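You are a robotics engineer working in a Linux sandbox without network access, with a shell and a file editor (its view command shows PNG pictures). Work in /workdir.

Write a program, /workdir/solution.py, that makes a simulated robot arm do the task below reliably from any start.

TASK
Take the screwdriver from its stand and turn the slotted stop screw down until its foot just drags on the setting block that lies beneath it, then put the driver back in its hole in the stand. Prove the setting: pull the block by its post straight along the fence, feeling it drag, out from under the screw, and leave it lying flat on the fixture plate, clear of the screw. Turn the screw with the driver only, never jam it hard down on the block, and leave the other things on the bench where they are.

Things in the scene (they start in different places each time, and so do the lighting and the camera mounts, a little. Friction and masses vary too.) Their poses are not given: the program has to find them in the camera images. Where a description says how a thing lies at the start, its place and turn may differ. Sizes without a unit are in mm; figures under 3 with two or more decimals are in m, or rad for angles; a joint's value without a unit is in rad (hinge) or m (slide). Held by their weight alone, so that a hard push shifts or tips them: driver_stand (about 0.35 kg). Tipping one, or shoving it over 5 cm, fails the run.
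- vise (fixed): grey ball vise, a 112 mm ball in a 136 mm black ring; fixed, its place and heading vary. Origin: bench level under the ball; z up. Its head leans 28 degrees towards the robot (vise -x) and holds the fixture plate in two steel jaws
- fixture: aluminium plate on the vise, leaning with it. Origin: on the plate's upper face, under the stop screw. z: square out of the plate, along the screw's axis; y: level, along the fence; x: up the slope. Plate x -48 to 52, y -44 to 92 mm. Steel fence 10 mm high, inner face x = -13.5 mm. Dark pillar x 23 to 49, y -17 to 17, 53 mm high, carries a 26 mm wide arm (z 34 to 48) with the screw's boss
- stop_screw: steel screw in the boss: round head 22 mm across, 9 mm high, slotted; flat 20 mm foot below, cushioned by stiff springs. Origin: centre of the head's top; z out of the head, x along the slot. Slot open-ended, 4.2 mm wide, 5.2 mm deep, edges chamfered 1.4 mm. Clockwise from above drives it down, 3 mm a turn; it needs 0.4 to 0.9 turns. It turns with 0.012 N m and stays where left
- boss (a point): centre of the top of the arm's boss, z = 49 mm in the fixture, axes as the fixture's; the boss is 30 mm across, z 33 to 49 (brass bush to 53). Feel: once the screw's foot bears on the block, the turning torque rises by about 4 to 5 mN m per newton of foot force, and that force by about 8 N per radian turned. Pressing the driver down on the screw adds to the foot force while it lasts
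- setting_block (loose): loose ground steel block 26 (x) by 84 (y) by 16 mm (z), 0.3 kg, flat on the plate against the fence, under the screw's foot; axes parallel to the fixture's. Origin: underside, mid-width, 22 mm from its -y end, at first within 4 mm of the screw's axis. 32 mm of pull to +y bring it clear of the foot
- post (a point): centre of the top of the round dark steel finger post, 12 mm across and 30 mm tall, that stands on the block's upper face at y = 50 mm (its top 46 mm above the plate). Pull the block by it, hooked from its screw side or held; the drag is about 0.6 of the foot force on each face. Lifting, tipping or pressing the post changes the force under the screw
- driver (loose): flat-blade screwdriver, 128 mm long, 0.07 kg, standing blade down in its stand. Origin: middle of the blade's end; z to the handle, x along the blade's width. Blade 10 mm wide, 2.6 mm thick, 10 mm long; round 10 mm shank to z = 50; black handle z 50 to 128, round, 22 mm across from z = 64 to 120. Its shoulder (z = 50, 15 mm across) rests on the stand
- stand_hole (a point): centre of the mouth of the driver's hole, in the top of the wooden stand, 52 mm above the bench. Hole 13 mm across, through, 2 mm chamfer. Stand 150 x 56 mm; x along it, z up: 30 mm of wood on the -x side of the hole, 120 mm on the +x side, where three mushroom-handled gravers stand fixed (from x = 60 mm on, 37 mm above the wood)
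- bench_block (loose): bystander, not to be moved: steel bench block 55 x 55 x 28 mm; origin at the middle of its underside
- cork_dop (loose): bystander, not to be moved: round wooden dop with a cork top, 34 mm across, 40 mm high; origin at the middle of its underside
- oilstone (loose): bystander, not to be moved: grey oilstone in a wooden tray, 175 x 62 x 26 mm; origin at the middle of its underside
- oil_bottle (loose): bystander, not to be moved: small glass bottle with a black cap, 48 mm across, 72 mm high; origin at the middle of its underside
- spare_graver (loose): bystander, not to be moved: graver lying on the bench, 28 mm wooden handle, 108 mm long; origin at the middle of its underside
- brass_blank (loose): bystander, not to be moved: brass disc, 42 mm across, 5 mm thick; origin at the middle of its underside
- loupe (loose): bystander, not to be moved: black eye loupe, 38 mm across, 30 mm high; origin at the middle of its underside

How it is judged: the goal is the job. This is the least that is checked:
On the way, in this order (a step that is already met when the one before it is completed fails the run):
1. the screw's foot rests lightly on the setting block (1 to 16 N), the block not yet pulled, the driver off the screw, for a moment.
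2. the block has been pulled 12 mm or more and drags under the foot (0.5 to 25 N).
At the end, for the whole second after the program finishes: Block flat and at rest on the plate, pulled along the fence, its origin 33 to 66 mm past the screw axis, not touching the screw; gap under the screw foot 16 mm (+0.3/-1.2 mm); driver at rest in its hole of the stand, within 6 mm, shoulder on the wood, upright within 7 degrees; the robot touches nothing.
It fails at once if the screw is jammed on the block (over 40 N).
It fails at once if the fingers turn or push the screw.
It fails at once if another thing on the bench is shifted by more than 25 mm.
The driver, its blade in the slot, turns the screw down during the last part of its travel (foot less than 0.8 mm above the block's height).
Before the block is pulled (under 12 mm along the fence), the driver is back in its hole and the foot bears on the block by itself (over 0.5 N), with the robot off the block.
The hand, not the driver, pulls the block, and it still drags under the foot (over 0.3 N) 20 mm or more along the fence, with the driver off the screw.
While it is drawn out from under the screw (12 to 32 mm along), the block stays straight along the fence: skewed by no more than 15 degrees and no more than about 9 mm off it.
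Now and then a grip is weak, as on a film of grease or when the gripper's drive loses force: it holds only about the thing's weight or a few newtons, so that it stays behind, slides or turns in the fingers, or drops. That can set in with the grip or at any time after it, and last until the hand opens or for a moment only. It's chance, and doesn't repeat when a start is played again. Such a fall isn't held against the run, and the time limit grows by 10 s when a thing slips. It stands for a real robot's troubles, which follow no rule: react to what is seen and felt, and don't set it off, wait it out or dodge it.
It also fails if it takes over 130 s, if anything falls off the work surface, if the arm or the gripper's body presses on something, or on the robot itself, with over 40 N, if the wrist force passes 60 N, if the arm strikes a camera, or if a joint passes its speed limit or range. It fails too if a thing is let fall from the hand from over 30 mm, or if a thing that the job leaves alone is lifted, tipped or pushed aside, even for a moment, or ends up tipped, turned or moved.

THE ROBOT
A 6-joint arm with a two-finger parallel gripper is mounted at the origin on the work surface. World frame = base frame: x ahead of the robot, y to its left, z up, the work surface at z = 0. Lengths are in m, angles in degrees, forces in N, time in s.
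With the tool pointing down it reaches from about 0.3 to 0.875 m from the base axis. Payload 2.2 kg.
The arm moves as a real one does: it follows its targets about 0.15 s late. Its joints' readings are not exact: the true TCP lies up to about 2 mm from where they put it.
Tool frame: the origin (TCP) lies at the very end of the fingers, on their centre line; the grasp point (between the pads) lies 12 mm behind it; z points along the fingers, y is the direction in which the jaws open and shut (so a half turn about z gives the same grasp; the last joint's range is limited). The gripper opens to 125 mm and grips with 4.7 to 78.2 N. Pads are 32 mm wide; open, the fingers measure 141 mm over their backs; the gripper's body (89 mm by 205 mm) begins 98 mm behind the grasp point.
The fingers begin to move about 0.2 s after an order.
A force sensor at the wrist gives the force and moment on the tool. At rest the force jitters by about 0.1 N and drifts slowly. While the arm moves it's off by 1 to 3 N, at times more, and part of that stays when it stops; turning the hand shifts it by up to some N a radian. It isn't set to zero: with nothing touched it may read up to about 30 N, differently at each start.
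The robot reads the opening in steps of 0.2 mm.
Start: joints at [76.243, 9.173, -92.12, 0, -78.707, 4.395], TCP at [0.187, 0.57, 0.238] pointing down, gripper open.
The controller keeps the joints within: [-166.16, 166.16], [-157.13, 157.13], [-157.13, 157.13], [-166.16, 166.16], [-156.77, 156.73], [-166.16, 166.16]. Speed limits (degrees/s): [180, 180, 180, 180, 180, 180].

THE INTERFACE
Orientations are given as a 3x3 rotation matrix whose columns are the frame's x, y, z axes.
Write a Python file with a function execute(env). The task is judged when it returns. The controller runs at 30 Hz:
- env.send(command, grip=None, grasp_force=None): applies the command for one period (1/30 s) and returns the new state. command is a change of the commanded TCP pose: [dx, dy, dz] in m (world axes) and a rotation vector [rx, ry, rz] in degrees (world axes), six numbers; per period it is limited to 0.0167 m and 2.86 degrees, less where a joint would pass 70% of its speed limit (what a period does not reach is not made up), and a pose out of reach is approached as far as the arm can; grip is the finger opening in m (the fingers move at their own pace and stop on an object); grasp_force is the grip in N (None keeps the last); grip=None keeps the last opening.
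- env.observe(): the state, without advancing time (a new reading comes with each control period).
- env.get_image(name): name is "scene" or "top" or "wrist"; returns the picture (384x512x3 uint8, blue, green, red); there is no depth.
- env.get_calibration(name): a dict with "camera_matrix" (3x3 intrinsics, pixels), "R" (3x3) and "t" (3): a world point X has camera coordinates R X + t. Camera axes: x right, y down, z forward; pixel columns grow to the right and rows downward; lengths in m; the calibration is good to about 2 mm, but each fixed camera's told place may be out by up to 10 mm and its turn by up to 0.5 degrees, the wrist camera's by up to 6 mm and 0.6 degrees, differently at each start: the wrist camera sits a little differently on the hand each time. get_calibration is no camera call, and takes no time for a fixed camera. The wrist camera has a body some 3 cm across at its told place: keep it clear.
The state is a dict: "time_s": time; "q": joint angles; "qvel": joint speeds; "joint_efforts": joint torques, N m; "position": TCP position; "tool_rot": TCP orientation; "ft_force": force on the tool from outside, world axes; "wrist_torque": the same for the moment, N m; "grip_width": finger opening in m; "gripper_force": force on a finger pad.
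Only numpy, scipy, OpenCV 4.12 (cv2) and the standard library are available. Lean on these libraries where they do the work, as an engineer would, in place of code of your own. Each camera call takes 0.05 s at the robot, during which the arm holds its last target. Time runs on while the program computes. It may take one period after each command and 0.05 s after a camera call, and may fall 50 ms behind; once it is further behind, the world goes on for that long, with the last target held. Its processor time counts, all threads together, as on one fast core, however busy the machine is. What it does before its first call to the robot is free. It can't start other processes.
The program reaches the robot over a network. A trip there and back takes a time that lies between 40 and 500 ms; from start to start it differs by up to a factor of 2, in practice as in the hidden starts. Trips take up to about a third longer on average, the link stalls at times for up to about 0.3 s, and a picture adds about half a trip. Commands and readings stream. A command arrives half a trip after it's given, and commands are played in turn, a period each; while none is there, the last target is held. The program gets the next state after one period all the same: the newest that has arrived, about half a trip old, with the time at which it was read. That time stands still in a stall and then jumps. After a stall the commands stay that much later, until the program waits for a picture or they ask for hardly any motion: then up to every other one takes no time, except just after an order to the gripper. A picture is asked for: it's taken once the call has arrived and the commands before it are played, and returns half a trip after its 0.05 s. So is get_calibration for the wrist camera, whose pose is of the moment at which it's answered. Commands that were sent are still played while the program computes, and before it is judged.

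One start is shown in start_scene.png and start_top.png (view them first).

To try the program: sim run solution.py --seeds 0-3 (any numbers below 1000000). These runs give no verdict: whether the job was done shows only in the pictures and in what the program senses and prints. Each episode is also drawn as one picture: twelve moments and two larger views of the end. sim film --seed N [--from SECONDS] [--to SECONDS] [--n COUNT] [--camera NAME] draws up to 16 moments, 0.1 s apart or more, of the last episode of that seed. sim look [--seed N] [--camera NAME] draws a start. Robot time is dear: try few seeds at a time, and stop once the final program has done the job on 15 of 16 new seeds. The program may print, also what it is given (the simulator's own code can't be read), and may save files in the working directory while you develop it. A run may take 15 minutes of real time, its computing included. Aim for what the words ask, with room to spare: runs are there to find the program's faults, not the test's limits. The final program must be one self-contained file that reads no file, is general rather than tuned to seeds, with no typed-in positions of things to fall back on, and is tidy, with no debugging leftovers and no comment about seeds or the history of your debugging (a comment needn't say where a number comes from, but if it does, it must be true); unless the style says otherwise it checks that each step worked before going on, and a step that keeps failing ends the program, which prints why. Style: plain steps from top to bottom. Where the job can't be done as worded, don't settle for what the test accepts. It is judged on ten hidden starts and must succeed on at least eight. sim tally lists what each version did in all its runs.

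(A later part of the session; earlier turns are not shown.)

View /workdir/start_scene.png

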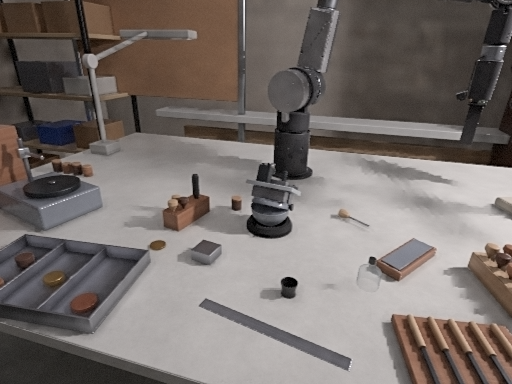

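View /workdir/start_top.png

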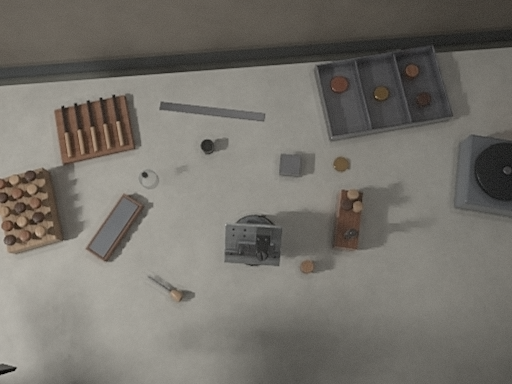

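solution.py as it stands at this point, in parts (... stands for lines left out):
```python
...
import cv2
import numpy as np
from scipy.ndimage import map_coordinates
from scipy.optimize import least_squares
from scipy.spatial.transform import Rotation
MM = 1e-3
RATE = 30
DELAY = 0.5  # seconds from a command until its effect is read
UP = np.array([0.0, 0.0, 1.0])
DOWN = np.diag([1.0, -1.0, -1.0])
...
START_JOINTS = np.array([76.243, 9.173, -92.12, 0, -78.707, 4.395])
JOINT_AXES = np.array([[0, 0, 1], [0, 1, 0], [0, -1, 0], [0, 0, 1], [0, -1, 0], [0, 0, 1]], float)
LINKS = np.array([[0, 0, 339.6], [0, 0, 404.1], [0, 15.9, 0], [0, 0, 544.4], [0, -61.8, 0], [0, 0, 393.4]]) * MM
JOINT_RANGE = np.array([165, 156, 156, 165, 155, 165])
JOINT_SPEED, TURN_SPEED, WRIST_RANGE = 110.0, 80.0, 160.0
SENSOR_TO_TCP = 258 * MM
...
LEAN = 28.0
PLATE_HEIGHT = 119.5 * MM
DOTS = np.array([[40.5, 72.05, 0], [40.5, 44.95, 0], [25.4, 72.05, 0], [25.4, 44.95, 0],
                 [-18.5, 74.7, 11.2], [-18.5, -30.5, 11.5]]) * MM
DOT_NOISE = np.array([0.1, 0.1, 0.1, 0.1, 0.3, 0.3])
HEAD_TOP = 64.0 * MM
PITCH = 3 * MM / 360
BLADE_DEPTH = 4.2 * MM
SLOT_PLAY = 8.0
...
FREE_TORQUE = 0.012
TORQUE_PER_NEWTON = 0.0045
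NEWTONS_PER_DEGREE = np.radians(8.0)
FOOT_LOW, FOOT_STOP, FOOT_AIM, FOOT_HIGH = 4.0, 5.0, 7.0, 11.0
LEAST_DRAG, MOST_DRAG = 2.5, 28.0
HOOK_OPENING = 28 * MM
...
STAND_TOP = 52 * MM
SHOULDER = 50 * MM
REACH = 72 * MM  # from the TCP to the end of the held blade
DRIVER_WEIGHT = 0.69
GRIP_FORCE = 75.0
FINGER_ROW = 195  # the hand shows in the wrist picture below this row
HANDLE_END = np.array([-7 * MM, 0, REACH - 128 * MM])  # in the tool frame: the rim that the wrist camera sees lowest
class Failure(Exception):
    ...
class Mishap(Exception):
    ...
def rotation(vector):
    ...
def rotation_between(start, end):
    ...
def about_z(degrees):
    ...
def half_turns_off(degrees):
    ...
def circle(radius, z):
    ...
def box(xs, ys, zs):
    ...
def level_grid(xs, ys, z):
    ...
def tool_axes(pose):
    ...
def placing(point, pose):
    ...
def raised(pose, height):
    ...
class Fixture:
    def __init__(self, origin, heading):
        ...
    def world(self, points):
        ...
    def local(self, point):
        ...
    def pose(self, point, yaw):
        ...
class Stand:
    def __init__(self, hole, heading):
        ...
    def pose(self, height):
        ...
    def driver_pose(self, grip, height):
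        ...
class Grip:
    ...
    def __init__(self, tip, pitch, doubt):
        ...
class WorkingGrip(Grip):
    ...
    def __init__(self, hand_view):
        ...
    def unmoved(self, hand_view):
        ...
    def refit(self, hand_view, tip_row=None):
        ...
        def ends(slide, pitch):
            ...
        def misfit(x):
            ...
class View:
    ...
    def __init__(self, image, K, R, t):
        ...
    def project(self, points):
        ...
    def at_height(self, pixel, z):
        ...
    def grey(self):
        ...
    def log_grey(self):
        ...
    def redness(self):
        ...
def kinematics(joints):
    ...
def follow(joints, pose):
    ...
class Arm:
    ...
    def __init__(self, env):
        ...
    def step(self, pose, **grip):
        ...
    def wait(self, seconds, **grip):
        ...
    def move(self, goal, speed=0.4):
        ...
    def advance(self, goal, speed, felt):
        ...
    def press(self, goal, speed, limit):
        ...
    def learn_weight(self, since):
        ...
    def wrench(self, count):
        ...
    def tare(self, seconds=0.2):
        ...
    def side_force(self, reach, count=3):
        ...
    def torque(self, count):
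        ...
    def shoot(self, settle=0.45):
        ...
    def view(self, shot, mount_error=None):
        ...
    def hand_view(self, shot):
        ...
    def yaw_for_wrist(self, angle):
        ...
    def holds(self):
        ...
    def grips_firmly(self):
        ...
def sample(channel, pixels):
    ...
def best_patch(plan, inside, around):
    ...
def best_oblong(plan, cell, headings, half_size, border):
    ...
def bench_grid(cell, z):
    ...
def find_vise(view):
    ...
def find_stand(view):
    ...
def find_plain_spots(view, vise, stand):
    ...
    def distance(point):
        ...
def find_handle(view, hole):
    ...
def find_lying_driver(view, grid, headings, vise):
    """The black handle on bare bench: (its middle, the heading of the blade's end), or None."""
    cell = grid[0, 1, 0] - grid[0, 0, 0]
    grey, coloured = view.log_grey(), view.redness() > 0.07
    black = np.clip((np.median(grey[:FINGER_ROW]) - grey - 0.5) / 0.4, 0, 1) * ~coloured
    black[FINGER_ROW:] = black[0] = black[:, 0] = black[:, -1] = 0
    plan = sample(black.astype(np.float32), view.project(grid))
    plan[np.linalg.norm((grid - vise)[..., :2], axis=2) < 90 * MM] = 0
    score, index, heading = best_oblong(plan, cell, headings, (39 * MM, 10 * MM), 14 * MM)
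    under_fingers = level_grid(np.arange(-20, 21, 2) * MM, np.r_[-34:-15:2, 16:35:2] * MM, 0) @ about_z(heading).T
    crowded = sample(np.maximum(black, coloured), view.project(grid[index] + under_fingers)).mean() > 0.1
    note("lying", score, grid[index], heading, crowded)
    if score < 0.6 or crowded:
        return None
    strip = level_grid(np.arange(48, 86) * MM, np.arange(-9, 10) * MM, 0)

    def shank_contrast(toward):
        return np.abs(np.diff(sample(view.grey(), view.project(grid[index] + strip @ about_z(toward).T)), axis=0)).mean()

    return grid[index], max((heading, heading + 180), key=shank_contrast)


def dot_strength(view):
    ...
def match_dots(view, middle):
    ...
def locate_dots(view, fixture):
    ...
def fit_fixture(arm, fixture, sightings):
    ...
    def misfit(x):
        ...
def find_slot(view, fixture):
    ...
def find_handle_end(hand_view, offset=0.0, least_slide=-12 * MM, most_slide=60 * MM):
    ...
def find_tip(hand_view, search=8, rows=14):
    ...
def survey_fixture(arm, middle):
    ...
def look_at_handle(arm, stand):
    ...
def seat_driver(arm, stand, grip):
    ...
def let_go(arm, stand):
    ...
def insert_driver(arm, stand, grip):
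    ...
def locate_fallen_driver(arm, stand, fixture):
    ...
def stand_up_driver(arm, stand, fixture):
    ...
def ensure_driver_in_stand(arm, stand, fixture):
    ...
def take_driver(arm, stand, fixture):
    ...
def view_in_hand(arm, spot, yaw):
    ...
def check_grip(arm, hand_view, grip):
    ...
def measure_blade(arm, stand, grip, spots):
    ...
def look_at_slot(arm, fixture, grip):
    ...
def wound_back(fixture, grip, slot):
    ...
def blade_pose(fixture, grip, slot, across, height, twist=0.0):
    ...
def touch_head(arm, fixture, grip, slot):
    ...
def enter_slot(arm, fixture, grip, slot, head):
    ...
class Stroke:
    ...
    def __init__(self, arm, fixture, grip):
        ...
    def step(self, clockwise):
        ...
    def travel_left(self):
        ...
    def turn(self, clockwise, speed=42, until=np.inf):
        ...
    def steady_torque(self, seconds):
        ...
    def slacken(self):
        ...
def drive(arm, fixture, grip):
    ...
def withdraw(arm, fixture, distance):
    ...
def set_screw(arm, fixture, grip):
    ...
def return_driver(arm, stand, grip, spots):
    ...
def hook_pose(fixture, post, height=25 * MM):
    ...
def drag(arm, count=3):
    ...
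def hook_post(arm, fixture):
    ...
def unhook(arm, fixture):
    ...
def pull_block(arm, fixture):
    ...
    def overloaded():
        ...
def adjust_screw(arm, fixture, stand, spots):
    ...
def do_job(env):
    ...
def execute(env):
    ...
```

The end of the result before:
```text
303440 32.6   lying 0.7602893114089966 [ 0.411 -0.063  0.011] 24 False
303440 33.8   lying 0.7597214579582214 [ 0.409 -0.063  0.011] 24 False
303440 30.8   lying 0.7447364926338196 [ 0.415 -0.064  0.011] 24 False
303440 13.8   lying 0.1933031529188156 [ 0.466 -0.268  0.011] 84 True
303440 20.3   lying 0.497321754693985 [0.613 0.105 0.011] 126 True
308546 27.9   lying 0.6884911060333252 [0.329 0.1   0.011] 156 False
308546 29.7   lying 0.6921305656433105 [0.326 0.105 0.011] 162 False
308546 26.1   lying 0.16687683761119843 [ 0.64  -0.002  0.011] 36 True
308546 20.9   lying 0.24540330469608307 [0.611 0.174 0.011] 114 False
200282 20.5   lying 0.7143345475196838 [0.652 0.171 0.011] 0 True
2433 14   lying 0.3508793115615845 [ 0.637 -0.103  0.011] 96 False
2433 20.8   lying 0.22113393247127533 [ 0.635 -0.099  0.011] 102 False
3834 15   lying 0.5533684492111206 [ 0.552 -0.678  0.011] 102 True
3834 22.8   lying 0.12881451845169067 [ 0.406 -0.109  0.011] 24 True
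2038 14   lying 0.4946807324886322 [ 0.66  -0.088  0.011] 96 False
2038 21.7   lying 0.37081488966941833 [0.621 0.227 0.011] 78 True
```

```bash
cd /workdir; sed -i 's/if score < 0.6 or crowded/if score < 0.55 or crowded/' solution.py; cat solution.py | head -330
```

```bash
cd /workdir; tail -n +330 solution.py | head -260
```

```bash
cd /workdir; tail -n +590 solution.py
```

```text
"""Set the stop screw on the setting block with the screwdriver, then prove the setting.

Lengths are in m and angles in degrees. A pose is [x, y, z, tilt x, tilt y, yaw]: the tool
points down, is turned by yaw about the vertical, then tilted by a level rotation vector.
"""
import cv2
import numpy as np
from scipy.ndimage import map_coordinates
from scipy.optimize import least_squares
from scipy.spatial.transform import Rotation

MM = 1e-3
RATE = 30
DELAY = 0.5  # seconds from a command until its effect is read
UP = np.array([0.0, 0.0, 1.0])
DOWN = np.diag([1.0, -1.0, -1.0])

# The arm: each joint's axis and the offset that follows it.
START_JOINTS = np.array([76.243, 9.173, -92.12, 0, -78.707, 4.395])
JOINT_AXES = np.array([[0, 0, 1], [0, 1, 0], [0, -1, 0], [0, 0, 1], [0, -1, 0], [0, 0, 1]], float)
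LINKS = np.array([[0, 0, 339.6], [0, 0, 404.1], [0, 15.9, 0], [0, 0, 544.4], [0, -61.8, 0], [0, 0, 393.4]]) * MM
JOINT_RANGE = np.array([165, 156, 156, 165, 155, 165])
JOINT_SPEED, TURN_SPEED, WRIST_RANGE = 110.0, 80.0, 160.0
SENSOR_TO_TCP = 258 * MM

# The fixture. DOTS are its four black holes and two fence screws.
LEAN = 28.0
PLATE_HEIGHT = 119.5 * MM
DOTS = np.array([[40.5, 72.05, 0], [40.5, 44.95, 0], [25.4, 72.05, 0], [25.4, 44.95, 0],
                 [-18.5, 74.7, 11.2], [-18.5, -30.5, 11.5]]) * MM
DOT_NOISE = np.array([0.1, 0.1, 0.1, 0.1, 0.3, 0.3])
HEAD_TOP = 64.0 * MM
PITCH = 3 * MM / 360
BLADE_DEPTH = 4.2 * MM
SLOT_PLAY = 8.0

# The feel of the screw.
FREE_TORQUE = 0.012
TORQUE_PER_NEWTON = 0.0045
NEWTONS_PER_DEGREE = np.radians(8.0)
FOOT_LOW, FOOT_STOP, FOOT_AIM, FOOT_HIGH = 4.0, 5.0, 7.0, 11.0
LEAST_DRAG, MOST_DRAG = 2.5, 28.0
HOOK_OPENING = 28 * MM

# The driver and its stand.
STAND_TOP = 52 * MM
SHOULDER = 50 * MM
REACH = 72 * MM  # from the TCP to the end of the held blade
DRIVER_WEIGHT = 0.69
GRIP_FORCE = 75.0
FINGER_ROW = 195  # the hand shows in the wrist picture below this row
HANDLE_END = np.array([-7 * MM, 0, REACH - 128 * MM])  # in the tool frame: the rim that the wrist camera sees lowest


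class Failure(Exception):
    """A step could not be done."""


class Mishap(Exception):
    """The driver slipped or missed: it has to go back to the stand and be gripped anew."""


# ---------------------------------------------------------------- geometry

def rotation(vector):
    return cv2.Rodrigues(np.radians(vector, dtype=float))[0]


def rotation_between(start, end):
    return Rotation.from_matrix(end @ start.T).as_rotvec(degrees=True)


def about_z(degrees):
    return rotation([0, 0, degrees])


def half_turns_off(degrees):
    return (degrees + 90) % 180 - 90


def circle(radius, z):
    angles = np.linspace(0, 2 * np.pi, 24, endpoint=False)
    return np.c_[radius * np.cos(angles), radius * np.sin(angles), np.full(24, z)]


def box(xs, ys, zs):
    return np.array([[x, y, z] for x in xs for y in ys for z in zs])


def level_grid(xs, ys, z):
    return np.dstack([*np.meshgrid(xs, ys), np.full((len(ys), len(xs)), z)])


def tool_axes(pose):
    return rotation([pose[3], pose[4], 0]) @ about_z(pose[5]) @ DOWN


def placing(point, pose):
    """The pose that brings a point of the tool frame to where pose has the TCP."""
    return np.r_[pose[:3] - tool_axes(pose) @ point, pose[3:]]


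def raised(pose, height):
    return pose + [0, 0, height, 0, 0, 0]


class Fixture:
    def __init__(self, origin, heading):
        self.origin, self.heading = np.array(origin), heading
        self.axes = about_z(heading) @ rotation([0, -LEAN, 0])

    def world(self, points):
        return self.origin + np.asarray(points) @ self.axes.T

    def local(self, point):
        return (point - self.origin) @ self.axes

    def pose(self, point, yaw):
        """The tool at a point of the fixture, square to the plate."""
        return np.r_[self.world(point), -LEAN * self.axes[:2, 1], yaw]


class Stand:
    def __init__(self, hole, heading):
        self.hole, self.heading = hole, heading

    def pose(self, height):
        """The tool upright, at a height above the mouth of the hole."""
        return np.r_[self.hole + UP * height, 0, 0, self.heading]

    def driver_pose(self, grip, height):
        """The held driver upright, the end of its blade at a height above the mouth of the hole."""
        tilt = grip.pitch * about_z(self.heading)[:2, 1]
        return placing(grip.tip, self.pose(height) + np.r_[0, 0, 0, tilt, 0])


class Grip:
    """How the driver sits in the hand: its tip in the tool frame and its pitch about the jaws' axis."""

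    def __init__(self, tip, pitch, doubt):
        self.tip, self.pitch = tip, pitch
        self.doubt = doubt  # how far off the tip may be along the driver


class WorkingGrip(Grip):
    """The driver along the tool's axis, where the wrist camera can watch it."""

    def __init__(self, hand_view):
        self.end_row = find_handle_end(hand_view)[0]
        self.offset = least_squares(lambda x: hand_view.project(HANDLE_END + [x[0] * MM, 0, 0])[1] - self.end_row,
                                    [0.0]).x[0] * MM
        self.blade = 0.0  # the blade's angle about the tool's axis
        super().__init__(np.array([self.offset, 0, REACH]), 0.0, 3.5 * MM)

    def unmoved(self, hand_view):
        """Whether the handle's end still shows where it did when it was gripped."""
        row, contrast = find_handle_end(hand_view, self.offset, -5 * MM, 5 * MM)
        note("row", row - self.end_row, contrast)
        return abs(row - self.end_row) < 1.0 and contrast > 4

    def refit(self, hand_view, tip_row=None):
        """Find how far the driver slid along the pads and, if its tip is seen, how it pivoted between them."""
        end_row = find_handle_end(hand_view)[0]
        pivot = np.array([0, 0, -22 * MM])

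        def ends(slide, pitch):
            points = np.array([HANDLE_END, [0, 0, REACH]]) + [self.offset, 0, slide * MM]
            return pivot + (points - pivot) @ rotation([0, pitch, 0]).T

        def misfit(x):
            end, tip = hand_view.project(ends(*x))[:, 1]
            return [end - end_row, x[1] if tip_row is None else tip - tip_row]

        slide, self.pitch = least_squares(misfit, [0.0, 0.0]).x
        self.tip, self.doubt = ends(slide, self.pitch)[1], 7 * MM
        note("refit", slide, self.pitch, self.tip * 1000)


class View:
    """A picture and its camera: a point X has camera coordinates R X + t."""

    def __init__(self, image, K, R, t):
        self.image, self.K, self.R, self.t = image, np.array(K), np.array(R), np.array(t)
        self.centre = -self.R.T @ self.t

    def project(self, points):
        u = (np.asarray(points) @ self.R.T + self.t) @ self.K.T
        return u[..., :2] / u[..., 2:]

    def at_height(self, pixel, z):
        ray = self.R.T @ np.linalg.solve(self.K, [*pixel, 1])
        return self.centre + ray * (z - self.centre[2]) / ray[2]

    def grey(self):
        return cv2.cvtColor(self.image, cv2.COLOR_BGR2GRAY).astype(np.float32)

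    def log_grey(self):
        return np.log(self.grey() + 10)

    def redness(self):
        blue, green, red = cv2.split(self.image.astype(np.float32))
        tint = (red - blue) / (red + green + blue + 20)
        return tint - np.median(tint[::4, ::4])


# ---------------------------------------------------------------- the robot

def kinematics(joints):
    """TCP position, tool axes and the Jacobian (m and degrees per degree)."""
    R, position, origins, axes = np.eye(3), np.zeros(3), [], []
    for axis, link, angle in zip(JOINT_AXES, LINKS, joints):
        origins.append(position)
        axes.append(R @ axis)
        R = R @ rotation(axis * angle)
        position = position + R @ link
    return position, R * [-1, -1, 1], np.c_[np.radians(np.cross(axes, position - origins)), axes].T


def follow(joints, pose):
    """The joints for a pose close to the one they have now."""
    position, R, jacobian = kinematics(joints)
    return joints + np.linalg.solve(jacobian, np.r_[pose[:3] - position, rotation_between(R, tool_axes(pose))])


class Arm:
    """Keeps the commanded pose, the wrist sensor's readings and the wrist camera's mount."""

    def __init__(self, env):
        self.env = env
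        self.joints = START_JOINTS
        self.pose = np.r_[kinematics(START_JOINTS)[0], 0, 0, START_JOINTS[0] - START_JOINTS[5]]
        told = env.get_calibration("wrist")
        self.state = env.observe()
        self.K = told["camera_matrix"]
        self.told_mount = (told["R"] @ self.state["tool_rot"], told["R"] @ self.state["position"] + told["t"])
        self.mount_error = np.zeros(6)
        self.wrenches, self.gravity = [], []
        self.weight_model, self.zero = np.zeros((2, 6)), np.zeros(6)

    def step(self, pose, **grip):
        change = rotation_between(tool_axes(self.pose), tool_axes(pose))
        self.state = self.env.send(np.r_[pose[:3] - self.pose[:3], change], **grip)
        self.pose, self.joints = np.array(pose), follow(self.joints, pose)
        R = self.state["tool_rot"]
        self.wrenches.append(np.r_[self.state["ft_force"] @ R, self.state["wrist_torque"] @ R])
        self.gravity.append(-R[2, :2])

    def wait(self, seconds, **grip):
        for _ in range(round(seconds * RATE)):
            self.step(self.pose, **grip)

    def move(self, goal, speed=0.4):
        """Move straight to goal, slowly enough that the controller drops no part of a command."""
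        start, way = self.pose, goal - self.pose
        poses = np.linspace(start, goal, 11)
        seconds, joints = np.linalg.norm(way[:3]) / speed, self.joints
        for before, after in zip(poses, poses[1:]):
            previous, joints = joints, follow(follow(joints, after), after)
            if np.any(np.abs(joints) > JOINT_RANGE):
                raise Failure("a pose that the job needs is out of the joints' range")
            swing = np.linalg.norm(rotation_between(tool_axes(before), tool_axes(after)))
            seconds = max(seconds, 10 * swing / TURN_SPEED, 10 * np.abs(joints - previous).max() / JOINT_SPEED)
        cruise = seconds * RATE
        ramp = int(np.clip(np.sqrt(9 * cruise), 2, 10))
        profile = np.convolve(np.ones(int(cruise) + 1), np.ones(ramp))
        for share in np.cumsum(profile) / profile.sum():
            self.step(start + share * way)

    def advance(self, goal, speed, felt):
        """Move slowly to goal. If felt() comes true on the way, stop and return where the TCP was."""
        start = self.pose
        count = int(np.linalg.norm(goal[:3] - start[:3]) / speed * RATE) + 1
        for i in range(1, count + 1 + round(DELAY * RATE)):
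            self.step(start + min(i / count, 1) * (goal - start))
            if felt():
                return self.state["position"]
        return None

    def press(self, goal, speed, limit):
        """Advance until a force of limit opposes the motion."""
        back = (self.pose[:3] - goal[:3]) @ tool_axes(goal)
        return self.advance(goal, speed, lambda: self.wrench(3)[:3] @ back > limit * np.linalg.norm(back))

    def learn_weight(self, since):
        """Fit how the hand's own weight shows in the sensor as the tilted hand rolls."""
        gravity = np.array(self.gravity[since:])
        terms = np.c_[gravity, np.ones(len(gravity))]
        self.weight_model = np.linalg.lstsq(terms, np.array(self.wrenches[since:]), rcond=None)[0][:2]

    def wrench(self, count):
        """Force and moment in the tool frame, averaged over the last readings."""
        return np.mean(self.wrenches[-count:] - self.gravity[-count:] @ self.weight_model, axis=0) - self.zero

    def tare(self, seconds=0.2):
        self.wait(DELAY + seconds)
        self.zero = self.zero + self.wrench(round(seconds * RATE))

    def side_force(self, reach, count=3):
        """Tool-frame force across the tool at reach beyond the TCP; the moments show it most finely."""
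        moment = self.wrench(count)[3:]
        return np.array([moment[1], -moment[0], 0]) / (SENSOR_TO_TCP + reach)

    def torque(self, count):
        return -self.wrench(count)[5]

    def shoot(self, settle=0.45):
        self.wait(settle)
        image = self.env.get_image("wrist")
        self.state = self.env.observe()
        return image, self.state["tool_rot"], self.state["position"]

    def view(self, shot, mount_error=None):
        image, R, position = shot
        error = self.mount_error if mount_error is None else mount_error
        tweak = rotation(error[3:])
        camera = tweak @ self.told_mount[0] @ R.T
        return View(image, self.K, camera, tweak @ (self.told_mount[1] + error[:3]) - camera @ position)

    def hand_view(self, shot):
        """The same picture with its camera given in the tool frame."""
        return self.view((shot[0], np.eye(3), np.zeros(3)))

    def yaw_for_wrist(self, angle):
        """The yaw at which the last joint stands at this angle, with the arm where it is."""
        return self.pose[5] + self.joints[5] - angle

    def holds(self):
        return self.state["grip_width"] > 12 * MM

    def grips_firmly(self):
```

```text
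    def grips_firmly(self):
        return self.holds() and self.state["gripper_force"] > GRIP_FORCE / 2


# ---------------------------------------------------------------- seeing

def sample(channel, pixels):
    return map_coordinates(channel, [pixels[..., 1], pixels[..., 0]], order=1, mode="nearest")


def best_patch(plan, inside, around):
    """Where the mean of plan over one mask most exceeds its mean over another: (excess, index)."""
    kernel = (inside / inside.sum() - around / around.sum()).astype(np.float32)
    _, excess, _, (column, row) = cv2.minMaxLoc(cv2.filter2D(plan, -1, kernel))
    return excess, (row, column)


def best_oblong(plan, cell, headings, half_size, border):
    """The oblong that stands out most from a border around it: (excess, index, heading)."""
    steps = int(np.hypot(half_size[0] + border, half_size[1] + border) / cell)
    offsets = np.dstack(np.meshgrid(*[np.arange(-steps, steps + 1) * cell] * 2))
    matches = []
    for heading in headings:
        beyond = (np.abs(offsets @ about_z(heading)[:2, :2]) - half_size).max(axis=2)
        matches.append((*best_patch(plan, beyond < 0, (beyond >= 0) & (beyond < border)), heading))
    return max(matches)


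def bench_grid(cell, z):
    return level_grid(np.arange(0.2, 0.95, cell), np.arange(-0.75, 0.75, cell), z)


def find_vise(view):
    """Rough middle of the fixture plate: a lone grey patch that is full of edges."""
    cell = 3 * MM
    grid = bench_grid(cell, PLATE_HEIGHT)
    edges = np.clip(np.hypot(*np.gradient(cv2.GaussianBlur(view.log_grey(), (0, 0), 1.0))) / 0.05, 0, 1)
    coloured = cv2.dilate(np.clip(view.redness() / 0.06 - 0.5, 0, 1), np.ones((5, 5)))
    plan = sample(edges * (1 - coloured), view.project(grid))
    plan[np.hypot(grid[..., 0], grid[..., 1]) > 0.8] = 0
    radius = np.hypot(*np.meshgrid(*[np.arange(-36, 37) * cell] * 2))
    score, index = best_patch(plan, radius < 65 * MM, (radius > 85 * MM) & (radius < 108 * MM))
    if score < 0.3:
        raise Failure("the top camera does not show the vise")
    return grid[index]


def find_stand(view):
    """Rough place of the driver's hole and heading of the stand: a lone wooden oblong."""
    cell = 3 * MM
    grid = bench_grid(cell, STAND_TOP)
    wood = np.clip(view.redness() / 0.1, 0, 1)
    plan = sample(wood, view.project(grid))
    score, index, heading = best_oblong(plan, cell, range(-90, 90, 5), (75 * MM, 28 * MM), 20 * MM)
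    if score < 0.4:
        raise Failure("the top camera does not show the driver's stand")
    # The hole is at the end where the black handle hides the wood.
    ends = [grid[index] + side * 45 * MM * about_z(heading)[:, 0] for side in (-1, 1)]
    hole = min(ends, key=lambda end: sample(wood, view.project(end + circle(7 * MM, 60 * MM))).mean())
    return Stand(hole, heading)


def find_plain_spots(view, vise, stand):
    """Evenly lit, empty patches of bench to view the driver against, the handiest first."""
    cell = 5 * MM
    grid = bench_grid(cell, 0)
    plan = sample(cv2.GaussianBlur(view.log_grey(), (0, 0), 1.5), view.project(grid))
    spread = cv2.morphologyEx(plan, cv2.MORPH_GRADIENT, cv2.getStructuringElement(cv2.MORPH_ELLIPSE, (23, 23)))

    def distance(point):
        return np.linalg.norm((grid - point)[..., :2], axis=2)

    cost = spread + 0.5 * distance(0.4 * (vise + stand.hole))
    cost[(distance(0) < 0.34) | (distance(0) > 0.65) | (distance(vise) < 0.17) | (grid[..., 0] > vise[0])] = np.inf
    spots = []
    for _ in range(3):
        spots.append(grid[np.unravel_index(cost.argmin(), cost.shape)])
        cost[distance(spots[-1]) < 70 * MM] = np.inf
    return spots


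def find_handle(view, hole):
    """The hole's place from the handle seen from above, a disc on the wood; None if there is none."""
    cell = 0.4 * MM
    steps = np.arange(-110, 111) * cell
    grid = level_grid(hole[0] + steps, hole[1] + steps, STAND_TOP + 70 * MM)
    plan = 1 - sample(np.clip(view.redness() / 0.15, 0, 1), view.project(grid))
    radius = np.hypot(*np.meshgrid(*[np.arange(-35, 36) * cell] * 2))
    score, index = best_patch(plan, radius < 11 * MM, (radius >= 11 * MM) & (radius < 14 * MM))
    return np.r_[grid[index][:2], STAND_TOP] if score > 0.4 else None


def find_lying_driver(view, grid, headings, vise):
    """The black handle on bare bench: (its middle, the heading of the blade's end), or None."""
    cell = grid[0, 1, 0] - grid[0, 0, 0]
    grey, coloured = view.log_grey(), view.redness() > 0.07
    black = np.clip((np.median(grey[:FINGER_ROW]) - grey - 0.5) / 0.4, 0, 1) * ~coloured
    black[FINGER_ROW:] = black[0] = black[:, 0] = black[:, -1] = 0
    plan = sample(black.astype(np.float32), view.project(grid))
    plan[np.linalg.norm((grid - vise)[..., :2], axis=2) < 90 * MM] = 0
    score, index, heading = best_oblong(plan, cell, headings, (39 * MM, 10 * MM), 14 * MM)
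    under_fingers = level_grid(np.arange(-20, 21, 2) * MM, np.r_[-34:-15:2, 16:35:2] * MM, 0) @ about_z(heading).T
    crowded = sample(np.maximum(black, coloured), view.project(grid[index] + under_fingers)).mean() > 0.1
    note("lying", score, grid[index], heading, crowded)
    if score < 0.55 or crowded:
        return None
    strip = level_grid(np.arange(48, 86) * MM, np.arange(-9, 10) * MM, 0)

    def shank_contrast(toward):
        return np.abs(np.diff(sample(view.grey(), view.project(grid[index] + strip @ about_z(toward).T)), axis=0)).mean()

    return grid[index], max((heading, heading + 180), key=shank_contrast)


def dot_strength(view):
    """How much each pixel looks like the middle of a small dark dot."""
    smooth = cv2.GaussianBlur(view.log_grey(), (0, 0), 1.4)
    xx, yy, xy = (cv2.Sobel(smooth, cv2.CV_32F, *order, scale=0.5) for order in ((2, 0), (0, 2), (1, 1)))
    return np.maximum((xx + yy) / 2 - np.hypot((xx - yy) / 2, xy), 0)


def match_dots(view, middle):
    """Search places and headings near middle for the fixture whose dots the picture shows."""
    strength = np.sqrt(np.minimum(cv2.GaussianBlur(dot_strength(view), (0, 0), 1.0), 0.04))
    steps = np.arange(-45, 46, 1.25) * MM
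    shifts = level_grid(steps, steps, 0).reshape(-1, 3)
    matches = []
    for heading in np.arange(-42, 42.1, 1.5):
        guess = Fixture(Fixture(middle, heading).world([-2 * MM, -24 * MM, 0]), heading)
        scores = sample(strength, view.project(shifts[:, None] + guess.world(DOTS))).mean(axis=1)
        matches.append((scores.max(), Fixture(guess.origin + shifts[scores.argmax()], heading)))
    return max(matches, key=lambda match: match[0])[1]


def locate_dots(view, fixture):
    """Indices and sub-pixel places of the dots seen near where they are expected."""
    grey, strength = view.log_grey(), dot_strength(view)
    expected = view.project(fixture.world(DOTS))
    shifts = np.dstack(np.meshgrid(*[np.arange(-16, 16.1, 0.5)] * 2)).reshape(-1, 2)
    scores = np.sqrt(np.minimum(sample(strength, shifts[:, None] + expected), 0.1)).sum(axis=1)
    blobs = cv2.GaussianBlur(grey, (0, 0), 3.0) - cv2.GaussianBlur(grey, (0, 0), 1.3)
    found, places = [], []
    for index, pixel in enumerate(expected + shifts[scores.argmax()]):
        patch = cv2.getRectSubPix(blobs, (7, 7), tuple(np.round(pixel)))
        patch = cv2.resize(patch, None, fx=15, fy=15, interpolation=cv2.INTER_LANCZOS4)
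        place = np.round(pixel) + (np.array(cv2.minMaxLoc(patch)[3]) - 52) / 15
        if np.linalg.norm(place - pixel) < 2 and sample(strength, place[None])[0] > 0.015:
            found.append(index)
            places.append(place)
    return found, np.array(places)


def fit_fixture(arm, fixture, sightings):
    """Adjust the fixture's pose and the wrist camera's mount to all sightings of the dots."""
    def misfit(x):
        trial, mount, jitters = Fixture(x[:3], x[3]), x[4:10], x[10:].reshape(-1, 2)
        terms = [[(x[2] - PLATE_HEIGHT) / (1.5 * MM)], mount[:3] / (3.5 * MM), mount[3:] / 0.35, x[10:] / 0.4]
        for (shot, found, places), jitter in zip(sightings, jitters):
            errors = arm.view(shot, mount).project(trial.world(DOTS[found])) + jitter - places
            terms.append((errors / DOT_NOISE[found, None]).ravel())
        return np.concatenate(terms)

    x = np.r_[fixture.origin, fixture.heading, arm.mount_error, np.zeros(2 * len(sightings))]
    x = least_squares(misfit, x, method="lm").x
    x = least_squares(misfit, x, x_scale="jac", loss="soft_l1", f_scale=2, max_nfev=15).x
    arm.mount_error = x[4:10]
    return Fixture(x[:3], x[3])


def find_slot(view, fixture):
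    """Direction of the slot in the fixture, modulo 180: the way the head's stripes run."""
    steps = np.arange(-7, 7.1, 0.5) * MM
    grid = level_grid(steps, steps, HEAD_TOP - 1 * MM)
    smooth = cv2.GaussianBlur(view.log_grey(), (0, 0), 0.6)
    dy, dx = np.gradient(sample(smooth, view.project(fixture.world(grid))))
    squares = ((dx + 1j * dy) ** 2)[np.hypot(grid[..., 0], grid[..., 1]) < 6.5 * MM]
    note("slot", np.degrees(np.angle(-squares.sum())) / 2, abs(squares.sum()) / np.abs(squares).sum())
    return float(np.degrees(np.angle(-squares.sum())) / 2)


def find_handle_end(hand_view, offset=0.0, least_slide=-12 * MM, most_slide=60 * MM):
    """Picture row and contrast of the held handle's upper end, dark against the bench between the fingers."""
    line = hand_view.project(HANDLE_END + np.linspace([offset, 0, most_slide], [offset, 0, least_slide], 50))
    rows = np.arange(np.ceil(line[0, 1]), line[-1, 1])
    smooth = cv2.GaussianBlur(hand_view.grey(), (0, 0), sigmaX=1.2, sigmaY=0.8)
    slope = np.gradient(sample(smooth, np.c_[np.interp(rows, line[:, 1], line[:, 0]), rows]))
    peak = 1 + np.argmax(slope[1:-1])
    before, top, after = slope[peak - 1:peak + 2]
    return rows[peak] + np.clip(0.5 * (before - after) / min(before - 2 * top + after, -1e-6), -1, 1), top


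def find_tip(hand_view, search=8, rows=14):
    """Match the outline of shank and blade against the bench: (score, tip pixel, blade angle).

    The tip is sought within search pixels of its usual row, with a sketch that is rows pixels high.
    """
    zoom = 6
    expected = hand_view.project([0, 0, REACH])
    corner = np.round(expected).astype(int) - [13, 11 + search]
    patch = hand_view.grey()[corner[1]:corner[1] + rows + 2 * search, corner[0]:corner[0] + 27]
    patch = cv2.resize(patch, None, fx=zoom, fy=zoom, interpolation=cv2.INTER_CUBIC)
    anchor = np.array([9, 11]) * zoom
    shank = np.vstack([circle(5 * MM, REACH - 10 * MM), circle(5 * MM, REACH - 50 * MM)])
    blade = box((-5 * MM, 5 * MM), (-1.3 * MM, 1.3 * MM), (REACH, REACH - 10 * MM))
    matches = []
    for angle in range(0, 180, 4):
        sketch = np.ones((rows * zoom, 18 * zoom), np.float32)
        for part in (shank, blade @ about_z(angle).T):
            outline = (hand_view.project(part) - expected) * zoom + anchor
            cv2.fillConvexPoly(sketch, cv2.convexHull(np.round(outline * 16).astype(np.int32)), 0, shift=4)
        scores = cv2.matchTemplate(patch, cv2.GaussianBlur(sketch, (0, 0), 0.85 * zoom), cv2.TM_CCOEFF_NORMED)
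        _, score, _, place = cv2.minMaxLoc(scores)
        matches.append((score, corner + (place + anchor + 0.5) / zoom - 0.5, angle))
    return max(matches, key=lambda match: match[0])


# ---------------------------------------------------------------- the steps

def survey_fixture(arm, middle):
    """Locate the fixture from views around the screw; these also calibrate camera and sensor."""
    arm.move(Fixture(middle, 0).pose([0, -20 * MM, 190 * MM], 60))
    shot = arm.shoot()
    fixture = match_dots(arm.view(shot), middle)
    sightings = [(shot, *locate_dots(arm.view(shot), fixture))]
    if len(sightings[0][1]) < 5:
        raise Failure("the wrist camera does not show the fixture's holes")
    fixture = fit_fixture(arm, fixture, sightings)
    stops = []
    for wrist in (-115, 0, 115):
        arm.move(fixture.pose([0, 0, 100 * MM], arm.yaw_for_wrist(wrist)))
        shot = arm.shoot()
        stops.append(len(arm.wrenches))
        found, places = locate_dots(arm.view(shot), fixture)
        if len(found) >= 4:
            sightings.append((shot, found, places))
    if len(sightings) < 3:
        raise Failure("the fixture's holes were seen from too few sides")
    fixture = fit_fixture(arm, fixture, sightings)
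    fixture.yaw_range = arm.yaw_for_wrist(WRIST_RANGE), arm.yaw_for_wrist(-WRIST_RANGE)
    arm.learn_weight(stops[0])
    note("fixture", fixture.origin, fixture.heading, arm.mount_error[:3] * 1000, arm.mount_error[3:])
    arm.move(raised(arm.pose, 30 * MM))
    return fixture


def look_at_handle(arm, stand):
    """Find the driver standing in its hole, with the wrist camera right above it."""
    camera = arm.hand_view([None]).centre * [1, 1, 0]
    for _ in range(4):
        arm.move(placing(camera, stand.pose(140 * MM)))
        hole = find_handle(arm.view(arm.shoot()), stand.hole)
        note("handle", hole)
        if hole is None:
            return False
        shift, stand.hole = np.linalg.norm(hole - stand.hole), hole
        if shift < 5 * MM:
            return True
    return False
```

```text
def seat_driver(arm, stand, grip):
    """With the blade in the hole, lower the driver until its shoulder bears, and let go."""
    arm.step(arm.pose, grasp_force=25)
    arm.move(stand.driver_pose(grip, -SHOULDER + grip.doubt + 0.5 * MM), speed=0.06)
    arm.tare()
    touch = arm.press(stand.driver_pose(grip, -SHOULDER - 10 * MM), 4 * MM, 1.2)
    note("seat", None if touch is None else (touch[2] - stand.driver_pose(grip, 0)[2]) * 1000)
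    if touch is not None:
        arm.move(np.r_[arm.pose[:2], touch[2] + 0.5 * MM, arm.pose[3:]], speed=0.05)
    let_go(arm, stand)


def let_go(arm, stand):
    arm.wait(DELAY, grip=50 * MM)
    arm.move(np.r_[arm.pose[:2], STAND_TOP + 110 * MM, arm.pose[3:]], speed=0.3)


def insert_driver(arm, stand, grip):
    """Feel for the hole with the blade, then seat the driver in it."""
    hole, wood, margin = stand.hole, 0.0, grip.doubt
    for along, across in ((0, 0), (-3, 0), (3, 0), (0, 3), (0, -3), (-6, 0), (6, 0)):
        stand.hole = hole + about_z(stand.heading) @ [along, across, 0] * MM
        arm.move(stand.driver_pose(grip, wood + margin), speed=0.2)
        arm.tare()
        touch = arm.press(stand.driver_pose(grip, wood - margin - 2 * MM), 7 * MM, 8.0)
        if touch is None:
            seat_driver(arm, stand, grip)
            return
        wood, margin = touch[2] - stand.driver_pose(grip, 0)[2] + 1 * MM, 2.5 * MM
        note("missed", arm.wrench(3), wood * 1000)
        arm.move(stand.driver_pose(grip, wood + margin), speed=0.1)
    raise Failure("the driver does not find its hole")


def locate_fallen_driver(arm, stand, fixture):
    """Search the bench around vise and stand, then look closer: (handle's middle, heading of the blade)."""
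    vise, between = fixture.world([0, 24 * MM, 0]), (fixture.origin + stand.hole) / 2
    for back in (0.2, 0.03):
        arm.move(np.r_[max(between[0] - back, 0.32), between[1], 0.3, 0, 0, 0])
        view = arm.view(arm.shoot())
        xs, ys = np.arange(-0.13, 0.2, 3 * MM), np.arange(-0.4, 0.4, 3 * MM)
        found = find_lying_driver(view, level_grid(view.centre[0] + xs, view.centre[1] + ys, 11 * MM), range(0, 180, 6), vise)
        if found is not None:
            middle, heading = found
            arm.move(np.r_[middle[0] - 100 * MM, middle[1], 0.23, 0, 0, 0])
            steps = np.arange(-70, 71) * MM
            grid = level_grid(middle[0] + steps, middle[1] + steps, 11 * MM)
            found = find_lying_driver(arm.view(arm.shoot()), grid, np.arange(heading - 8, heading + 8.1), vise)
        if found is not None:
            return found
    raise Failure("the driver is neither in its stand nor lying free on the bench")


def stand_up_driver(arm, stand, fixture):
    """Pick the fallen driver up across its handle and, with the hand on its side, put it in its hole."""
    lean = 15.0
    arm.step(arm.pose, grip=45 * MM)
    middle, heading = locate_fallen_driver(arm, stand, fixture)
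    bearing = np.degrees(np.arctan2(middle[1], middle[0]))
    yaw = bearing + half_turns_off(heading - bearing)
    pick = np.r_[middle - UP * 5.5 * MM, -lean * about_z(heading)[:2, 1], yaw]
    away = np.r_[-tool_axes(pick)[:, 2], 0, 0, 0]
    plate = level_grid(np.linspace(-48, 52, 6) * MM, np.linspace(-44, 92, 8) * MM, 0).reshape(-1, 3)
    x, y, _ = ((fixture.world(np.r_[plate, circle(15 * MM, HEAD_TOP)]) - pick[:3]) @ tool_axes(pick)).T
    if np.any((x > -50 * MM) & (x < 90 * MM) & (np.abs(y) < 108 * MM)):
        raise Failure("the driver fell too close to the vise to be picked up")
    arm.move(pick + 0.2 * away)
    arm.move(pick + 6 * MM * away, speed=0.2)
    arm.tare()
    if arm.press(pick, 6 * MM, 3.0) is not None:
        arm.move(np.r_[arm.state["position"], pick[3:]] + 1 * MM * away)
    arm.wait(0.9, grip=0, grasp_force=GRIP_FORCE)
    tip = (middle + 89 * MM * about_z(heading)[:, 0] - arm.pose[:3]) @ tool_axes(pick) * [1, 0, 1]
    grip = Grip(tip, np.copysign(90 - lean, tip[0]), 7 * MM)
    arm.move(pick + 0.24 * away, speed=0.25)
    if not arm.holds():
        return
    # The hand reaches in from the stand's outer side, across the line from the robot.
    reach_in = np.degrees(np.arctan2(stand.hole[1], stand.hole[0])) + 88
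    from_side = Stand(stand.hole, reach_in - 180 if grip.pitch > 0 else reach_in)
    arm.move(from_side.driver_pose(grip, 100 * MM))
    insert_driver(arm, from_side, grip)
    arm.move(raised(arm.pose, 60 * MM))


def ensure_driver_in_stand(arm, stand, fixture):
    for _ in range(2):
        if look_at_handle(arm, stand):
            return
        print("The driver is not in its stand: fetching it from the bench.")
        stand_up_driver(arm, stand, fixture)
    if not look_at_handle(arm, stand):
        raise Failure("the driver could not be put back in its stand")


def take_driver(arm, stand, fixture):
    """Grip the handle low down, try the grip with the blade still in the hole, and lift the driver out."""
    seated = REACH - SHOULDER
    for _ in range(4):
        ensure_driver_in_stand(arm, stand, fixture)
        arm.step(arm.pose, grip=50 * MM)
        arm.move(stand.pose(seated + 75 * MM))
        arm.move(stand.pose(seated), speed=0.2)
        arm.wait(0.15)
        arm.wait(0.3, grip=0, grasp_force=GRIP_FORCE)
        grip = WorkingGrip(arm.hand_view(arm.shoot()))
        note("gripped", grip.end_row, grip.offset * 1000, arm.state["grip_width"], arm.state["gripper_force"])
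        if not arm.grips_firmly():
            print("The grip is weak: gripping anew.")
            let_go(arm, stand)
            continue
        stand.hole = stand.hole + tool_axes(arm.pose) @ [grip.offset, 0, 0]
        arm.move(raised(arm.pose, 25 * MM), speed=0.1)
        hand = arm.hand_view(arm.shoot(0.2))
        if arm.grips_firmly() and grip.unmoved(hand):
            arm.move(raised(arm.pose, 40 * MM), speed=0.15)
            arm.move(raised(arm.pose, 65 * MM))
            return grip
        print("The driver slid in the fingers: gripping anew.")
        grip.refit(hand)
        seat_driver(arm, stand, grip)
    raise Failure("the fingers do not hold the driver")


def view_in_hand(arm, spot, yaw):
    arm.move(np.r_[spot[:2], 205 * MM, 0, 0, yaw])
    return arm.hand_view(arm.shoot(0.1))


def check_grip(arm, hand_view, grip):
    if not (arm.grips_firmly() and grip.unmoved(hand_view)):
        raise Mishap("the grip on the driver gave way")


def measure_blade(arm, stand, grip, spots):
    """Find the tip's place and the blade's angle in the hand."""
    sightings = []
    for spot in spots:
        hand = view_in_hand(arm, spot, stand.heading)
        check_grip(arm, hand, grip)
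        sightings.append(find_tip(hand))
        note("tip", spot, *sightings[-1], hand.at_height(sightings[-1][1], REACH) * 1000)
        if sightings[-1][0] > 0.96:
            break
    score, pixel, grip.blade = max(sightings, key=lambda sighting: sighting[0])
    if score < 0.85:
        raise Mishap("the blade cannot be made out")
    # The jaws centre the driver in y. The hole lies where the tip was when it was gripped.
    correction = (hand.at_height(pixel, REACH) - grip.tip) * [1, 0, 0]
    grip.tip, stand.hole = grip.tip + correction, stand.hole + tool_axes(arm.pose) @ correction


def look_at_slot(arm, fixture, grip):
    """From just before the fixture, check the grip and return the slot's direction."""
    arm.move(fixture.pose([-50 * MM, 0, 165 * MM], fixture.heading))
    shot = arm.shoot()
    check_grip(arm, arm.hand_view(shot), grip)
    return find_slot(arm.view(shot), fixture)


def wound_back(fixture, grip, slot):
    """The yaw that lines the blade up with the slot and leaves the wrist the most travel."""
    return fixture.yaw_range[1] - (fixture.yaw_range[1] - slot - fixture.heading - grip.blade) % 180


def blade_pose(fixture, grip, slot, across, height, twist=0.0):
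    """The blade's end at a height above the plate, and off the screw's axis across the slot."""
    point = about_z(slot) @ [0, across, height]
    return placing(grip.tip, fixture.pose(point, wound_back(fixture, grip, slot + twist)))


def touch_head(arm, fixture, grip, slot):
    """Feel for the top of the screw's head beside the slot; return its height."""
    beside = 6.5 * MM
    arm.move(blade_pose(fixture, grip, slot, beside, HEAD_TOP + 18 * MM), speed=0.2)
    arm.move(blade_pose(fixture, grip, slot, beside, HEAD_TOP + 4 * MM), speed=0.1)
    arm.tare()
    touch = arm.press(blade_pose(fixture, grip, slot, beside, HEAD_TOP - 7 * MM), 4 * MM, 1.0)
    if touch is None:
        raise Mishap("the blade did not meet the screw's head")
    head = fixture.local(touch)[2] - grip.tip[2] + 0.3 * MM
    note("head", head * 1000)
    arm.move(blade_pose(fixture, grip, slot, beside, head + 2 * MM), speed=0.05)
    return head


def enter_slot(arm, fixture, grip, slot, head):
    """Lower the blade into the slot, a little short of its floor; try nearby if it meets the head."""
    for across, twist in ((0, 0), (2 * MM, 0), (-2 * MM, 0), (0, 30), (0, -30)):
        above = blade_pose(fixture, grip, slot, across, head + 1.5 * MM, twist)
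        arm.move(above, speed=0.1)
        arm.tare(0.4)
        if arm.press(blade_pose(fixture, grip, slot, across, head - BLADE_DEPTH, twist), 5 * MM, 4.0) is None:
            note("in", across, twist, arm.wrench(5), arm.state["q"][5])
            grip.blade += twist
            return
        note("blocked", arm.wrench(3), (fixture.local(arm.state["position"])[2] - REACH) * 1000)
        arm.move(above, speed=0.05)
    raise Mishap("the blade did not enter the slot")


class Stroke:
    """The blade in the slot: it follows the thread and yields sideways, so that it only twists the screw."""

    def __init__(self, arm, fixture, grip):
        self.arm, self.fixture, self.grip = arm, fixture, grip
        self.tip = fixture.local(arm.pose[:3] + tool_axes(arm.pose) @ grip.tip)
        self.gravity = arm.gravity[-1]

    def step(self, clockwise):
        arm = self.arm
        if not arm.holds() or np.abs(arm.wrench(3)[:3]).max() > 12:
            raise Mishap("the blade lost the slot")
        weight = DRIVER_WEIGHT * np.r_[arm.gravity[-1] - self.gravity, 0] * SENSOR_TO_TCP / (SENSOR_TO_TCP + REACH)
        force = self.fixture.axes.T @ arm.state["tool_rot"] @ (arm.side_force(REACH) - weight) * [1, 1, 0]
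        self.tip += 0.2 * MM / RATE * force - [0, 0, PITCH * clockwise]
        arm.step(placing(self.grip.tip, self.fixture.pose(self.tip + 0.18 * MM * force, arm.pose[5] - clockwise)))

    def travel_left(self):
        return self.arm.pose[5] - self.fixture.yaw_range[0]

    def turn(self, clockwise, speed=42, until=np.inf):
        """Turn by an angle, or until the wrist's travel ends or the torque reaches until."""
        angle = self.arm.pose[5] - np.clip(self.arm.pose[5] - clockwise, *self.fixture.yaw_range)
        count = int(abs(angle) / speed * RATE) + 1
        for _ in range(count):
            self.step(angle / count)
            if self.arm.torque(9) > until:
                return

    def steady_torque(self, seconds):
        for _ in range(round((DELAY + seconds) * RATE)):
            self.step(0)
        return self.arm.torque(round(seconds * RATE))

    def slacken(self):
        self.turn(-SLOT_PLAY, speed=60)


def drive(arm, fixture, grip):
    """Turn until the foot bears lightly (True) or the wrist has no more travel (False)."""
    stroke = Stroke(arm, fixture, grip)
    bearing = FREE_TORQUE + FOOT_STOP * TORQUE_PER_NEWTON
    stroke.turn(360, until=bearing)
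    for _ in range(6):
        loaded = stroke.steady_torque(0.5)
        stroke.slacken()
        wound_up = stroke.travel_left() < SLOT_PLAY + 5
        if wound_up and loaded < bearing:
            return False
        slack = stroke.steady_torque(0.6)
        arm.zero[5] -= slack
        force = (loaded - slack - FREE_TORQUE) / TORQUE_PER_NEWTON
        note("foot", force, loaded, slack, arm.side_force(REACH), arm.state["q"][5])
        if FOOT_LOW <= force <= FOOT_HIGH:
            return True
        if force > FOOT_HIGH:
            stroke.turn(-SLOT_PLAY - (force - 2) / NEWTONS_PER_DEGREE)
            stroke.turn(360, speed=25, until=bearing)
        elif wound_up:
            return False
        elif force > 1.5:
            stroke.turn(SLOT_PLAY + (FOOT_AIM - force) / NEWTONS_PER_DEGREE)
        else:
            stroke.turn(360, until=bearing)
    raise Mishap("the turning torque does not settle")


def withdraw(arm, fixture, distance):
    arm.move(arm.pose + np.r_[fixture.axes[:, 2] * distance, 0, 0, 0], speed=0.08)


def set_screw(arm, fixture, grip):
    """Turn the screw down in strokes, lifting the blade out to wind the wrist back between them."""
    slot = look_at_slot(arm, fixture, grip)
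    head = touch_head(arm, fixture, grip, slot)
    for _ in range(4):
        enter_slot(arm, fixture, grip, slot, head)
        start = arm.pose[5]
        done = drive(arm, fixture, grip)
        turned = start - arm.pose[5]
        withdraw(arm, fixture, 25 * MM)
        if done:
            return
        expected, slot = slot - turned, look_at_slot(arm, fixture, grip)
        note("stroke", turned, half_turns_off(slot - expected))
        if abs(half_turns_off(slot - expected)) > 20:
            raise Mishap("the screw did not follow the hand")
        head -= PITCH * turned
        arm.move(blade_pose(fixture, grip, slot, 0, head + 18 * MM), speed=0.2)
    raise Failure("the screw's foot does not come to bear")


def return_driver(arm, stand, grip, spots):
    """Put the driver, if it is still in the hand, back in its hole, allowing for any slip in the fingers."""
    arm.move(stand.pose(REACH + 85 * MM))
    if arm.holds() and not grip.unmoved(arm.hand_view(arm.shoot(0.1))):
        hand = view_in_hand(arm, spots[0], stand.heading)
        grip.refit(hand, find_tip(hand, search=30, rows=10)[1][1])
        arm.move(stand.driver_pose(grip, 50 * MM))
    if arm.holds():
        insert_driver(arm, stand, grip)


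def hook_pose(fixture, post, height=25 * MM):
    """The pad of the finger on the screw's side against the post, when this is at y = post."""
    return fixture.pose([0, post - 6 * MM + HOOK_OPENING / 2, height], fixture.heading)


def drag(arm, count=3):
    return arm.side_force(0, count)[1]


def hook_post(arm, fixture):
    """Lower the open fingers around the post and take up the pull; return the drag that is felt."""
    behind = 42 * MM
    arm.step(arm.pose, grip=HOOK_OPENING)
    arm.move(raised(arm.pose, 50 * MM))
    arm.move(hook_pose(fixture, behind, 130 * MM))
    arm.move(hook_pose(fixture, behind, 50 * MM), speed=0.2)
    arm.tare()
    if arm.press(hook_pose(fixture, behind, 42 * MM), 8 * MM, 4.0) is not None:
        raise Failure("a finger came down on the post")
    arm.move(hook_pose(fixture, behind), speed=0.06)
    arm.tare()
    if arm.advance(hook_pose(fixture, 62 * MM), 8 * MM, lambda: drag(arm) > 0.5) is None:
        raise Failure("the finger did not meet the post")
    arm.wait(DELAY + 0.1)
    note("hooked", drag(arm), fixture.local(arm.pose[:3])[1] * 1000 - 8)
    return drag(arm)


def unhook(arm, fixture):
    post = fixture.local(arm.pose[:3])[1] + 6 * MM - HOOK_OPENING / 2
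    arm.move(hook_pose(fixture, post - 7 * MM), speed=0.04)
    arm.move(hook_pose(fixture, post - 7 * MM, 110 * MM), speed=0.15)


def pull_block(arm, fixture):
    """Draw the block along the fence, feeling it drag under the foot and then run free."""
    felt = []

    def overloaded():
        felt.append((fixture.local(arm.state["position"])[1] + 6 * MM - HOOK_OPENING / 2 - 50 * MM, drag(arm)))
        return drag(arm) > MOST_DRAG

    stuck = arm.advance(hook_pose(fixture, 98 * MM), 12 * MM, overloaded) is not None
    unhook(arm, fixture)
    if stuck:
        raise Failure("the block is held too hard to be pulled")
    places, drags = np.array(felt).T
    under, clear = np.median(drags[(places > 12 * MM) & (places < 26 * MM)]), np.median(drags[places > 41 * MM])
    if clear < 0.3 or under < clear + 1.0:
        raise Failure(f"the pull did not prove the setting (drag {under:.1f} N under the foot, {clear:.1f} N clear)")
    print(f"Done: the block dragged with {under:.1f} N under the foot and {clear:.1f} N clear of it.")


def adjust_screw(arm, fixture, stand, spots):
    """Fetch the driver, set the screw and put the driver back; after a mishap, do it over."""
    for _ in range(3):
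        grip = take_driver(arm, stand, fixture)
        try:
            measure_blade(arm, stand, grip, spots)
            set_screw(arm, fixture, grip)
            done = True
        except Mishap as reason:
            print(f"Gripping the driver anew: {reason}.")
            arm.move(arm.pose - np.r_[tool_axes(arm.pose)[:, 2] * 60 * MM, 0, 0, 0], speed=0.12)
            done = False
        return_driver(arm, stand, grip, spots)
        if done:
            ensure_driver_in_stand(arm, stand, fixture)
            return
    raise Failure("the screw could not be set in three tries")


def do_job(env):
    arm = Arm(env)
    told = env.get_calibration("top")
    top = View(env.get_image("top"), told["camera_matrix"], told["R"], told["t"])
    middle, stand = find_vise(top), find_stand(top)
    spots = find_plain_spots(top, middle, stand)
    fixture = survey_fixture(arm, middle)
    for _ in range(2):
        adjust_screw(arm, fixture, stand, spots)
        if hook_post(arm, fixture) > LEAST_DRAG:
            pull_block(arm, fixture)
            return
        print("The block hardly drags: setting the screw again.")
        unhook(arm, fixture)
    raise Failure("the block does not drag under the foot")


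def execute(env):
    cv2.setNumThreads(1)
    try:
        do_job(env)
    except Failure as reason:
        print(f"Stopped: {reason}.")
```

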